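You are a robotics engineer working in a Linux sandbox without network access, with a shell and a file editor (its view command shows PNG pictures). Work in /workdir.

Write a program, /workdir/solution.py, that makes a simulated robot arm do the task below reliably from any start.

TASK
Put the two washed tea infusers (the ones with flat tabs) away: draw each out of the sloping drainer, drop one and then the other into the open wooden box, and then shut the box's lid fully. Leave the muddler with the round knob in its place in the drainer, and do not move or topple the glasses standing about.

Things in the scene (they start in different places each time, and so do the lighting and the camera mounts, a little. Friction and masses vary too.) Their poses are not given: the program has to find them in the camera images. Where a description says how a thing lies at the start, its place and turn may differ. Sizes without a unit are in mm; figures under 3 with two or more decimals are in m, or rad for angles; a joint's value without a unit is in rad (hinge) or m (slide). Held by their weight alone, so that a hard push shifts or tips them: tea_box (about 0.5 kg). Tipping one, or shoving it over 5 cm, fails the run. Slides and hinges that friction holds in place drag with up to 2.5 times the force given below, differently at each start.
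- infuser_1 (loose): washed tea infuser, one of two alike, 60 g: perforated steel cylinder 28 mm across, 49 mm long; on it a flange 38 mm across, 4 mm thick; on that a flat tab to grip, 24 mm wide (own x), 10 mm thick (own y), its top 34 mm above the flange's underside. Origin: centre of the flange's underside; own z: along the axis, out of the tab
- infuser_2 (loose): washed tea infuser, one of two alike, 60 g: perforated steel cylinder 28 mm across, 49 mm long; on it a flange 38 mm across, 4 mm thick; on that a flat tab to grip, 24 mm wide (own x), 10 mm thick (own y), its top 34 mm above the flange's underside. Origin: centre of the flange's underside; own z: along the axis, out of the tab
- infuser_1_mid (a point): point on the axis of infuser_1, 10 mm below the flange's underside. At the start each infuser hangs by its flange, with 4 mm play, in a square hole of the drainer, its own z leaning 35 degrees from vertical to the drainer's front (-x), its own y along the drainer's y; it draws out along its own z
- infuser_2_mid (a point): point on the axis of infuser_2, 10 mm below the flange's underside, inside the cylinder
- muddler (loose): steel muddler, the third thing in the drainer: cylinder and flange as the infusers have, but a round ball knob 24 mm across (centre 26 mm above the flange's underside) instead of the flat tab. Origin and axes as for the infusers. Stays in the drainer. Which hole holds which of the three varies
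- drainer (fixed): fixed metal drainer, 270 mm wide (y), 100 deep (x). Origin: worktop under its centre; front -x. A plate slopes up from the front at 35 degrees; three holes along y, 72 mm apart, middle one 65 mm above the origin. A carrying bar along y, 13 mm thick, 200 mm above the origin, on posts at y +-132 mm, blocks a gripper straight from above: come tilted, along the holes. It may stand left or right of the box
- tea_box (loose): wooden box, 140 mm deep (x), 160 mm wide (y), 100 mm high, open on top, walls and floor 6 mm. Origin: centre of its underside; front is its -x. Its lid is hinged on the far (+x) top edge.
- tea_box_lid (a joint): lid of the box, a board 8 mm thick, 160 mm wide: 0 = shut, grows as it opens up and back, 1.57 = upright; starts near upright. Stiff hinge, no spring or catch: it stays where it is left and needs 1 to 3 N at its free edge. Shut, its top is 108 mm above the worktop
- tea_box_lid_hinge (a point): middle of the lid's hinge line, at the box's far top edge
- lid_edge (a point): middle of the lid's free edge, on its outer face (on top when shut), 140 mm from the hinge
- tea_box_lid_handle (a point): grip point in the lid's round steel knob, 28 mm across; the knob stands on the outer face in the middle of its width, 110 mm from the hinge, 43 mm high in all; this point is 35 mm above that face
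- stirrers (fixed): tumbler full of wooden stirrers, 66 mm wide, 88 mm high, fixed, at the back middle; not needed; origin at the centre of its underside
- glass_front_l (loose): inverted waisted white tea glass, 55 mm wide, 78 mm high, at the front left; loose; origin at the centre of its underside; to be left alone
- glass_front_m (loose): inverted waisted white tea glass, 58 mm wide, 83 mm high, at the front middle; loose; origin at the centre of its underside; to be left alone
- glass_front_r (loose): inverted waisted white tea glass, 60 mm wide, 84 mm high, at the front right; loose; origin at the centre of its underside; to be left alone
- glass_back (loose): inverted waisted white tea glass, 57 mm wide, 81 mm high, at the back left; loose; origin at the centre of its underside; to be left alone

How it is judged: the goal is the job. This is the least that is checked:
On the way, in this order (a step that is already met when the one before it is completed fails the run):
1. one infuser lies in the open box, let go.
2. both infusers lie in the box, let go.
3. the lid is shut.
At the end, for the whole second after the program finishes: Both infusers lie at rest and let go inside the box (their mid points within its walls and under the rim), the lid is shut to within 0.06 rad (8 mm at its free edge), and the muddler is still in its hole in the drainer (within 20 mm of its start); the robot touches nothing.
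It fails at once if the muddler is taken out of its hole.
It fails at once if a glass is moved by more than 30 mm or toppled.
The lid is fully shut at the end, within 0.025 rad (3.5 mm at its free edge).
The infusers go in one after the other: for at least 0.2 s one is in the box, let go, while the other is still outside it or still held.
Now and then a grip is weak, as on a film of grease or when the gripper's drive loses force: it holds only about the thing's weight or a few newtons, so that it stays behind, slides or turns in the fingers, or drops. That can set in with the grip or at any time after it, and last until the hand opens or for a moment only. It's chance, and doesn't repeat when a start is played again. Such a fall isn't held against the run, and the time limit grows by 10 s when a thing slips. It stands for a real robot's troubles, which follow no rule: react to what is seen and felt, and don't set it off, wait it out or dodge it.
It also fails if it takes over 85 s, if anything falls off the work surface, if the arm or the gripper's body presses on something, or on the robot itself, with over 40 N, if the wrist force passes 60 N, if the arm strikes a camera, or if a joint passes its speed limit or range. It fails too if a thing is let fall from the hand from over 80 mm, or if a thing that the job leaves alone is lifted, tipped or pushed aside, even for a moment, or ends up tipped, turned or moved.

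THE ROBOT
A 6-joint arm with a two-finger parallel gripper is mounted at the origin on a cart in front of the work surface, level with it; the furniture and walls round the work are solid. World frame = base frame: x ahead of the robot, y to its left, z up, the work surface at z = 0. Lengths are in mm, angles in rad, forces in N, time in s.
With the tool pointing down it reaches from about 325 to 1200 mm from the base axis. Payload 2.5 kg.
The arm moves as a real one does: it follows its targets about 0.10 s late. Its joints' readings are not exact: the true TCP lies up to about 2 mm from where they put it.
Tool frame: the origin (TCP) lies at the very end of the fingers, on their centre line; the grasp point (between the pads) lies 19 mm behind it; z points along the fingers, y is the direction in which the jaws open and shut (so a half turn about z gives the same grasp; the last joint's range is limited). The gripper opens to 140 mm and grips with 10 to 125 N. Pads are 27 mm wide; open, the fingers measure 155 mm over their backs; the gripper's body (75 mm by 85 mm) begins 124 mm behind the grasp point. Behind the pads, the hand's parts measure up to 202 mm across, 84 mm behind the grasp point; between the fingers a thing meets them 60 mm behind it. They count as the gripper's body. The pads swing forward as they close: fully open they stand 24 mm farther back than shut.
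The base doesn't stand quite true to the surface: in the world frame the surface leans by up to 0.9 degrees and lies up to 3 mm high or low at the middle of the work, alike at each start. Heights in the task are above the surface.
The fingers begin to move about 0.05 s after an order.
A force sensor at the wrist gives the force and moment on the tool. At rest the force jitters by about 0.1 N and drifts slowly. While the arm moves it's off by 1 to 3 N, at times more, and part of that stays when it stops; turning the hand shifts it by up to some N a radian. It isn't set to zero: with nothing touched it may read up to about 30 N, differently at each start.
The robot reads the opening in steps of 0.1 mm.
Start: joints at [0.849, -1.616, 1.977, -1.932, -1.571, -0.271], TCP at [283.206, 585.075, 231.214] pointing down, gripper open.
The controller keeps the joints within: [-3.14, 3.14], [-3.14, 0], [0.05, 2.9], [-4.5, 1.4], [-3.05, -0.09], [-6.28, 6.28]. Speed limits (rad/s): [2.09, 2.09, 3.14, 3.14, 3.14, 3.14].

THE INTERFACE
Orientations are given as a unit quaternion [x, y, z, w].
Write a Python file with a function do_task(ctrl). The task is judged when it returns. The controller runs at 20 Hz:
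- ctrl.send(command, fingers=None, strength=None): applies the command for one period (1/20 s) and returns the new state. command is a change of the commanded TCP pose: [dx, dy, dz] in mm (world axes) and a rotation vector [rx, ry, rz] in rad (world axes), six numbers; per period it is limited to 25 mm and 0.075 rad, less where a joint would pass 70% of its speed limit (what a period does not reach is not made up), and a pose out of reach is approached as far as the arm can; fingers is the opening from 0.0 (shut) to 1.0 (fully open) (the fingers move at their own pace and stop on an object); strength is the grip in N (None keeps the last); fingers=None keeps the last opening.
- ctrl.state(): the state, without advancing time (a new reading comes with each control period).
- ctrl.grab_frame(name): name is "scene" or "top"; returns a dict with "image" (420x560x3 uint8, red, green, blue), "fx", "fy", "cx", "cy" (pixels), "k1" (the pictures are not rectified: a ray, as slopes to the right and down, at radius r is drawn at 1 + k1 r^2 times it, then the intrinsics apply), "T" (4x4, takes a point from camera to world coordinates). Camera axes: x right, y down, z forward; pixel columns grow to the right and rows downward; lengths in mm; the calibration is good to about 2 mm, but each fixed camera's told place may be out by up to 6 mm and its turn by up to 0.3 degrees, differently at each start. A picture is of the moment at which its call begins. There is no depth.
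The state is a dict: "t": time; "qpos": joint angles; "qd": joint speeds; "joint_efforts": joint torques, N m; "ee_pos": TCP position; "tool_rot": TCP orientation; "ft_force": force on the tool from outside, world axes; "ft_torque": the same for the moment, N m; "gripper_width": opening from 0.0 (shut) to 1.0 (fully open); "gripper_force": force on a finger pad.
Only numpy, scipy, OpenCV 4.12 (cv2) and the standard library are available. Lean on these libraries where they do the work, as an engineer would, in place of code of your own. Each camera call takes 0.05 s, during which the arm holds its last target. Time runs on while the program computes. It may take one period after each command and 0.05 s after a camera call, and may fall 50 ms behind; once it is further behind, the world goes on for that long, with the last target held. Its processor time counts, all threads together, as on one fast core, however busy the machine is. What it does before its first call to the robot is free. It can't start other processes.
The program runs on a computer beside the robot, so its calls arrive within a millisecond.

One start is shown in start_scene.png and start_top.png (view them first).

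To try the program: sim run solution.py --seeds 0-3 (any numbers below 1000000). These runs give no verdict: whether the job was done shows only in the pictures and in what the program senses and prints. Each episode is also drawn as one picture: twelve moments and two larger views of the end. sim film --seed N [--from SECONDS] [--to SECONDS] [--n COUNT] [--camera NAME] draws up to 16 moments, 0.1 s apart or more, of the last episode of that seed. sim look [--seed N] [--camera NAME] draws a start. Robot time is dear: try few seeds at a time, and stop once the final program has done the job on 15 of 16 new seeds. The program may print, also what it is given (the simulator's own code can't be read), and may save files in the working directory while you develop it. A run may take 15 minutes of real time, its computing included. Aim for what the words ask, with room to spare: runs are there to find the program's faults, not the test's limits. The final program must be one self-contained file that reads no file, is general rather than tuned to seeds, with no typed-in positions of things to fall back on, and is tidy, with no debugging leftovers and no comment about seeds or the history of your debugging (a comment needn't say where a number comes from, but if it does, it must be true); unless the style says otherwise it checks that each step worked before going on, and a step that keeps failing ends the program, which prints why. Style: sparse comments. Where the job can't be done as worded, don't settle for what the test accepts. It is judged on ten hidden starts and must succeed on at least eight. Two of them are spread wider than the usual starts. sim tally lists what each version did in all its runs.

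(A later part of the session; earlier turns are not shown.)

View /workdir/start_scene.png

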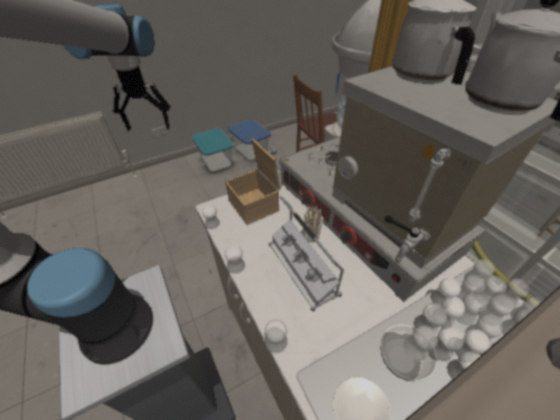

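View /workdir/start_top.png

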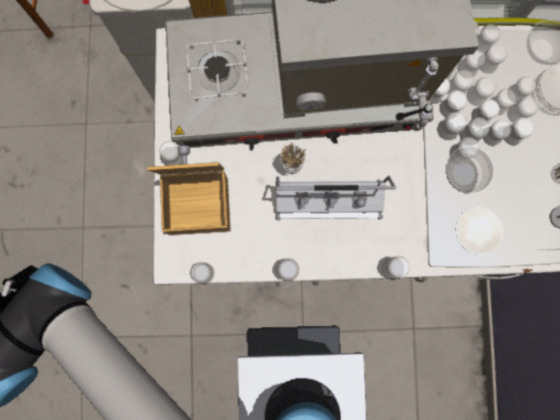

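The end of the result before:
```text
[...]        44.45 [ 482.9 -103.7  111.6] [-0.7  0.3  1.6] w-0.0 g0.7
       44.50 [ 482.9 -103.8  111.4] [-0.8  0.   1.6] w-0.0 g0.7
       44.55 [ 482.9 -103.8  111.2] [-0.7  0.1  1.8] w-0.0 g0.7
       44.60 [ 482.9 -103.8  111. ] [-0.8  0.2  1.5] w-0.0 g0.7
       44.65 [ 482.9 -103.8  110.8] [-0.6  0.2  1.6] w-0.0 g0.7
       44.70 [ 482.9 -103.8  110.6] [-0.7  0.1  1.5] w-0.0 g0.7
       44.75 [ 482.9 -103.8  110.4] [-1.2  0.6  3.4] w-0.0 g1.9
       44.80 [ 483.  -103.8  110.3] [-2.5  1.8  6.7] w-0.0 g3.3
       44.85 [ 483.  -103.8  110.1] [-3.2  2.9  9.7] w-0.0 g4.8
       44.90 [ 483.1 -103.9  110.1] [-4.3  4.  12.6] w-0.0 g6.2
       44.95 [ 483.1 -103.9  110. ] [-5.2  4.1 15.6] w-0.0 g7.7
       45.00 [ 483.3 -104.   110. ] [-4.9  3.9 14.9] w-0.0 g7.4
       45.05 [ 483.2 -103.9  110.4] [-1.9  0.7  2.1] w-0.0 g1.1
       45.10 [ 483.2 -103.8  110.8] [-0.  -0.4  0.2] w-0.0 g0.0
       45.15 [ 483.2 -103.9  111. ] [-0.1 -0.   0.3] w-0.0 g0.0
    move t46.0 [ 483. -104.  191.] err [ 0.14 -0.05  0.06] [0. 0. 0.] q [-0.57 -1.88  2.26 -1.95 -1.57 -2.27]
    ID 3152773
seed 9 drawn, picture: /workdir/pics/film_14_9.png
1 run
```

View /workdir/pics/film_14_9.png

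```bash
cd /workdir; sim film --seed 9 --from 23.5 --to 31 --n 16 --camera scene; sim film --seed 9 --from 35 --to 45 --n 16 --camera scene;  python3 - <<'E'
import pickle,numpy as np
np.set_printoptions(suppress=True,precision=2,linewidth=200)
for s in pickle.load(open('data/s9_run.pkl','rb'))['log']:
    if 24.5<s['t']<29 : print('%.2f'%s['t'],s['ee_pos'],s['f'],'%.1f %.1f'%(s['gripper_width']*140,s['gripper_force']),s['ft_torque'])
E
```

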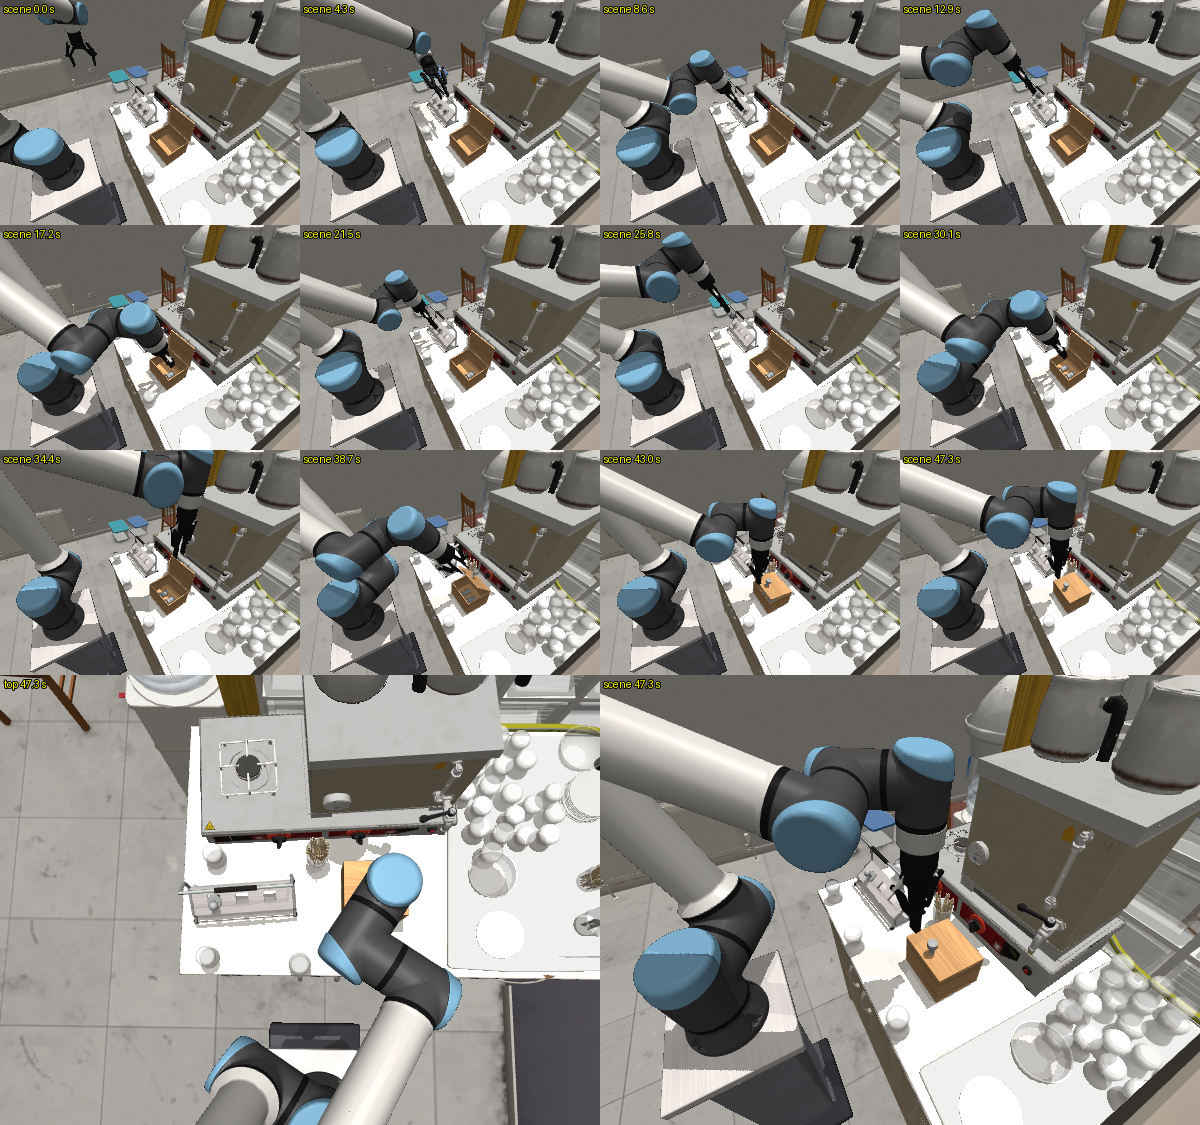

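```text
picture: /workdir/pics/part_0_9.png
picture: /workdir/pics/part_1_9.png
24.55 [490.74 199.45 124.75] [ 0.04 -0.03 -0.47] 8.0 39.1 [-0.12  1.04  0.13]
24.60 [490.36 199.4  125.34] [ 0.24 -0.23 -0.26] 8.0 39.1 [-0.12  1.03  0.13]
24.65 [490.12 199.43 125.64] [-0.15 -0.24  0.01] 8.0 39.4 [-0.14  1.03  0.12]
24.70 [490.04 199.41 125.81] [ 0.04 -0.09  0.2 ] 8.5 30.2 [-0.13  1.02  0.11]
24.75 [489.99 199.4  125.85] [ 0.31 -0.    0.28] 9.8 5.0 [-0.11  0.98  0.12]
24.80 [489.98 199.37 125.87] [-0.36 -0.23 -0.31] 7.6 46.4 [-0.14  1.17  0.12]
24.85 [489.91 199.38 125.86] [ 0.29  0.21 -0.53] 7.6 46.4 [-0.13  1.03  0.13]
24.90 [489.66 199.35 126.47] [ 0.38  0.14 -1.5 ] 7.6 46.4 [-0.14  1.07  0.11]
24.95 [488.98 199.28 128.67] [ 0.18  0.16 -1.99] 7.6 46.4 [-0.14  1.07  0.13]
25.00 [487.79 199.19 133.19] [ 0.31  0.12 -2.04] 7.6 46.4 [-0.15  1.09  0.12]
25.05 [486.19 199.03 140.22] [ 0.5  -0.39 -2.39] 7.6 46.4 [-0.13  1.09  0.12]
25.10 [484.1  198.91 149.57] [-0.06  0.8  -0.83] 7.6 46.4 [-0.13  1.08  0.11]
25.15 [481.64 198.74 160.84] [ 0.78  1.09 -0.58] 7.6 46.4 [-0.13  1.06  0.13]
25.20 [478.89 198.52 173.53] [ 0.3   1.18 -0.1 ] 7.6 46.4 [-0.13  1.05  0.14]
25.25 [475.91 198.33 187.07] [-0.36 -0.61 -1.66] 7.6 46.4 [-0.13  1.04  0.13]
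25.30 [472.88 198.09 200.88] [-0.41  0.14  0.12] 7.6 46.4 [-0.12  1.    0.12]
25.35 [469.86 197.87 214.33] [-0.55 -0.31  0.6 ] 7.6 46.4 [-0.11  0.99  0.13]
25.40 [467.04 197.67 226.87] [-1.09 -0.67  1.42] 7.6 46.4 [-0.12  0.99  0.11]
25.45 [464.53 197.5  237.93] [-0.12  0.24  3.25] 7.6 46.4 [-0.12  0.97  0.12]
25.50 [462.46 197.33 247.02] [-0.67  0.05  2.6 ] 7.6 46.4 [-0.12  0.97  0.12]
25.55 [460.93 197.21 253.73] [-0.88  0.    2.01] 7.6 46.4 [-0.11  0.96  0.13]
25.60 [460.   197.15 257.84] [-0.76 -0.5   1.94] 7.6 46.4 [-0.12  0.97  0.14]
25.65 [459.46 197.13 259.6 ] [ 0.17 -0.01  1.  ] 7.6 46.4 [-0.13  1.    0.12]
25.70 [459.17 197.08 259.98] [ 0.37 -0.49  0.13] 7.6 46.4 [-0.12  1.02  0.13]
25.75 [459.03 197.05 260.09] [ 0.03 -0.31 -0.02] 7.6 46.4 [-0.13  1.03  0.12]
25.80 [458.93 197.03 260.02] [-0.08 -0.1  -0.3 ] 7.6 46.4 [-0.09  1.04  0.14]
25.85 [458.96 196.69 260.01] [-0.31  0.46 -0.52] 7.6 46.4 [-0.05  1.04  0.16]
25.90 [459.05 195.54 260.02] [ 0.04  0.96 -0.23] 7.6 46.4 [-0.01  1.04  0.18]
25.95 [459.4  193.23 259.99] [ 0.22  1.04 -0.31] 7.6 46.4 [0.01 1.03 0.19]
26.00 [459.92 189.62 259.95] [-0.07  1.6   0.5 ] 7.6 46.4 [-0.    1.03  0.2 ]
26.05 [460.64 184.69 259.95] [0.25 0.86 0.12] 7.6 46.4 [0.01 1.04 0.2 ]
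26.10 [461.53 178.45 259.93] [ 0.25  0.9  -0.54] 7.6 46.4 [0.   1.04 0.17]
26.15 [462.6  170.99 259.91] [ 0.36 -0.29 -0.6 ] 7.6 46.4 [-0.01  1.03  0.18]
26.20 [463.86 162.34 259.93] [ 0.1   1.91 -0.7 ] 7.6 46.4 [-0.01  1.03  0.17]
26.25 [465.24 152.59 259.87] [ 0.62  1.08 -0.83] 7.6 46.4 [-0.03  1.04  0.17]
26.30 [466.8  141.83 259.91] [ 0.12  0.42 -0.4 ] 7.6 46.4 [-0.03  1.04  0.17]
26.35 [468.48 130.19 259.89] [0.84 0.54 0.02] 7.6 46.4 [-0.05  1.03  0.16]
26.40 [470.3  117.72 259.94] [ 0.22  0.6  -1.26] 7.6 46.4 [-0.07  1.03  0.15]
26.45 [472.17 104.59 259.9 ] [0.58 0.47 0.83] 7.6 46.4 [-0.1   1.03  0.16]
26.50 [474.16  90.88 259.91] [0.4  0.46 1.18] 7.6 46.4 [-0.1   1.02  0.13]
26.55 [476.18  76.71 259.86] [ 0.15 -0.26  1.16] 7.6 46.4 [-0.12  1.03  0.13]
26.60 [478.27  62.22 259.85] [ 0.74 -0.49 -0.9 ] 7.6 46.4 [-0.13  1.03  0.13]
26.65 [480.38  47.57 259.87] [ 0.24  0.04 -1.02] 7.6 46.4 [-0.16  1.01  0.12]
26.70 [482.5   32.82 259.91] [ 0.07 -0.79 -1.49] 7.6 46.4 [-0.16  1.    0.11]
26.75 [484.58  18.17 259.93] [-1.    0.04 -2.48] 7.6 46.4 [-0.18  1.02  0.11]
26.80 [486.63   3.74 259.93] [-0.11 -2.7  -0.78] 7.6 46.4 [-0.19  1.02  0.1 ]
26.85 [488.64 -10.39 259.94] [ 0.31  0.73 -0.74] 7.6 46.4 [-0.22  1.    0.09]
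26.90 [490.57 -24.04 259.98] [ 1.21 -0.42  1.06] 7.6 46.4 [-0.24  1.    0.08]
26.95 [492.4  -37.08 259.95] [ 1.43 -0.99  0.59] 7.6 46.4 [-0.24  1.02  0.08]
27.00 [494.14 -49.42 259.98] [ 0.88 -0.36  0.5 ] 7.6 46.4 [-0.26  1.01  0.08]
27.05 [495.74 -60.94 259.97] [ 1.33 -1.45 -0.35] 7.6 46.4 [-0.28  1.    0.07]
27.10 [497.23 -71.54 259.99] [ 2.23 -0.91 -1.09] 7.6 46.4 [-0.27  1.01  0.07]
27.15 [498.56 -81.09 259.97] [ 0.24 -1.96 -0.69] 7.6 46.4 [-0.29  1.    0.07]
27.20 [499.73 -89.56 259.97] [ 1.21 -1.23 -0.69] 7.6 46.4 [-0.31  1.    0.06]
27.25 [500.75 -96.85 260.  ] [-0.01 -0.38 -0.6 ] 7.6 46.4 [-0.31  1.    0.07]
27.30 [ 501.58 -102.85  259.95] [ 1.14 -0.62  0.28] 7.6 46.4 [-0.33  0.99  0.05]
27.35 [ 502.24 -107.6   259.97] [ 0.49 -0.98 -0.41] 7.6 46.4 [-0.31  0.99  0.05]
27.40 [ 502.7  -110.92  259.95] [ 1.2  -1.68 -0.12] 7.6 46.4 [-0.34  1.    0.05]
27.45 [ 502.96 -112.92  259.92] [ 0.66 -0.85 -0.68] 7.6 46.4 [-0.32  1.    0.06]
27.50 [ 503.08 -113.82  259.91] [ 0.24 -0.14 -0.16] 7.6 46.4 [-0.24  1.01  0.08]
27.55 [ 503.14 -114.13  259.92] [ 0.23 -0.35 -0.21] 7.6 46.4 [-0.21  1.02  0.1 ]
27.60 [ 503.16 -114.21  259.93] [ 0.42 -0.09 -0.05] 7.6 46.4 [-0.19  1.02  0.12]
27.65 [ 503.17 -114.23  259.88] [0.21 0.08 0.24] 7.6 46.4 [-0.18  1.    0.11]
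27.70 [ 503.32 -114.2   259.39] [0.11 0.23 0.84] 7.6 46.4 [-0.16  0.97  0.12]
27.75 [ 503.65 -114.31  257.47] [-0.02  0.32  1.37] 7.6 46.4 [-0.17  0.95  0.11]
27.80 [ 504.19 -114.3   253.33] [-0.21 -0.13  1.33] 7.6 46.4 [-0.17  0.94  0.13]
27.85 [ 505.01 -114.29  246.99] [-0.33  0.53  1.2 ] 7.6 46.4 [-0.17  0.94  0.13]
27.90 [ 506.07 -114.23  238.45] [-0.7  -0.43  0.35] 7.6 46.4 [-0.17  0.96  0.11]
27.95 [ 507.34 -114.12  227.99] [-1.2  -0.46  0.64] 7.6 46.4 [-0.17  0.96  0.12]
28.00 [ 508.76 -113.96  215.85] [-0.32 -0.64  0.57] 7.6 46.4 [-0.18  0.97  0.11]
28.05 [ 510.32 -113.77  202.47] [-0.24  0.19 -0.12] 7.6 46.4 [-0.18  0.99  0.12]
28.10 [ 511.97 -113.55  188.27] [-0.85 -1.46 -0.88] 7.6 46.4 [-0.19  1.    0.12]
28.15 [ 513.65 -113.32  173.69] [ 0.19 -0.4  -0.71] 7.6 46.4 [-0.18  1.02  0.12]
28.20 [ 515.26 -113.04  159.07] [-0.75  0.15 -1.09] 7.6 46.4 [-0.19  1.03  0.12]
28.25 [ 516.84 -112.79  145.03] [-0.23  0.71 -1.91] 7.6 46.4 [-0.19  1.05  0.11]
28.30 [ 518.27 -112.49  131.85] [ 1.78 -0.04 -2.64] 7.6 46.4 [-0.19  1.06  0.11]
28.35 [ 519.53 -112.22  120.  ] [ 0.69 -0.02 -1.99] 7.6 46.4 [-0.2   1.07  0.12]
28.40 [ 520.61 -111.95  109.85] [ 0.36  0.04 -1.92] 7.6 46.4 [-0.2   1.1   0.11]
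28.45 [ 521.43 -111.71  101.61] [ 0.39 -0.13 -1.49] 7.6 46.4 [-0.2   1.11  0.11]
28.50 [ 522.05 -111.57   95.68] [ 0.34 -0.31 -1.87] 7.6 46.4 [-0.21  1.09  0.12]
28.55 [ 522.4  -111.49   92.07] [ 0.06 -0.59 -2.48] 7.6 46.4 [-0.2   1.09  0.13]
28.60 [ 522.62 -111.42   90.45] [ 0.59  0.02 -1.25] 7.6 46.4 [-0.2   1.05  0.13]
28.65 [ 522.75 -111.48   89.93] [ 0.27  0.02 -0.66] 7.6 46.4 [-0.18  1.02  0.12]
28.70 [ 522.89 -111.56   89.92] [ 0.21 -0.1  -0.28] 7.6 46.4 [-0.19  1.01  0.12]
28.75 [ 522.94 -111.63   89.92] [ 0.22 -0.15 -0.32] 7.6 46.4 [-0.18  1.02  0.12]
28.80 [ 522.96 -111.61   89.91] [ 0.24  0.06 -0.17] 7.6 46.4 [-0.19  1.02  0.12]
28.85 [ 522.98 -111.65   89.95] [ 0.14 -0.04 -0.36] 7.6 46.4 [-0.19  1.02  0.11]
28.90 [ 523.   -111.67   89.92] [-0.26 -0.17  0.45] 7.6 46.4 [-0.18  0.99  0.12]
28.95 [ 523.07 -111.71   89.33] [-0.35 -0.24  0.81] 7.6 46.4 [-0.18  0.95  0.11]
```

View /workdir/pics/part_0_9.png

View /workdir/pics/part_1_9.png

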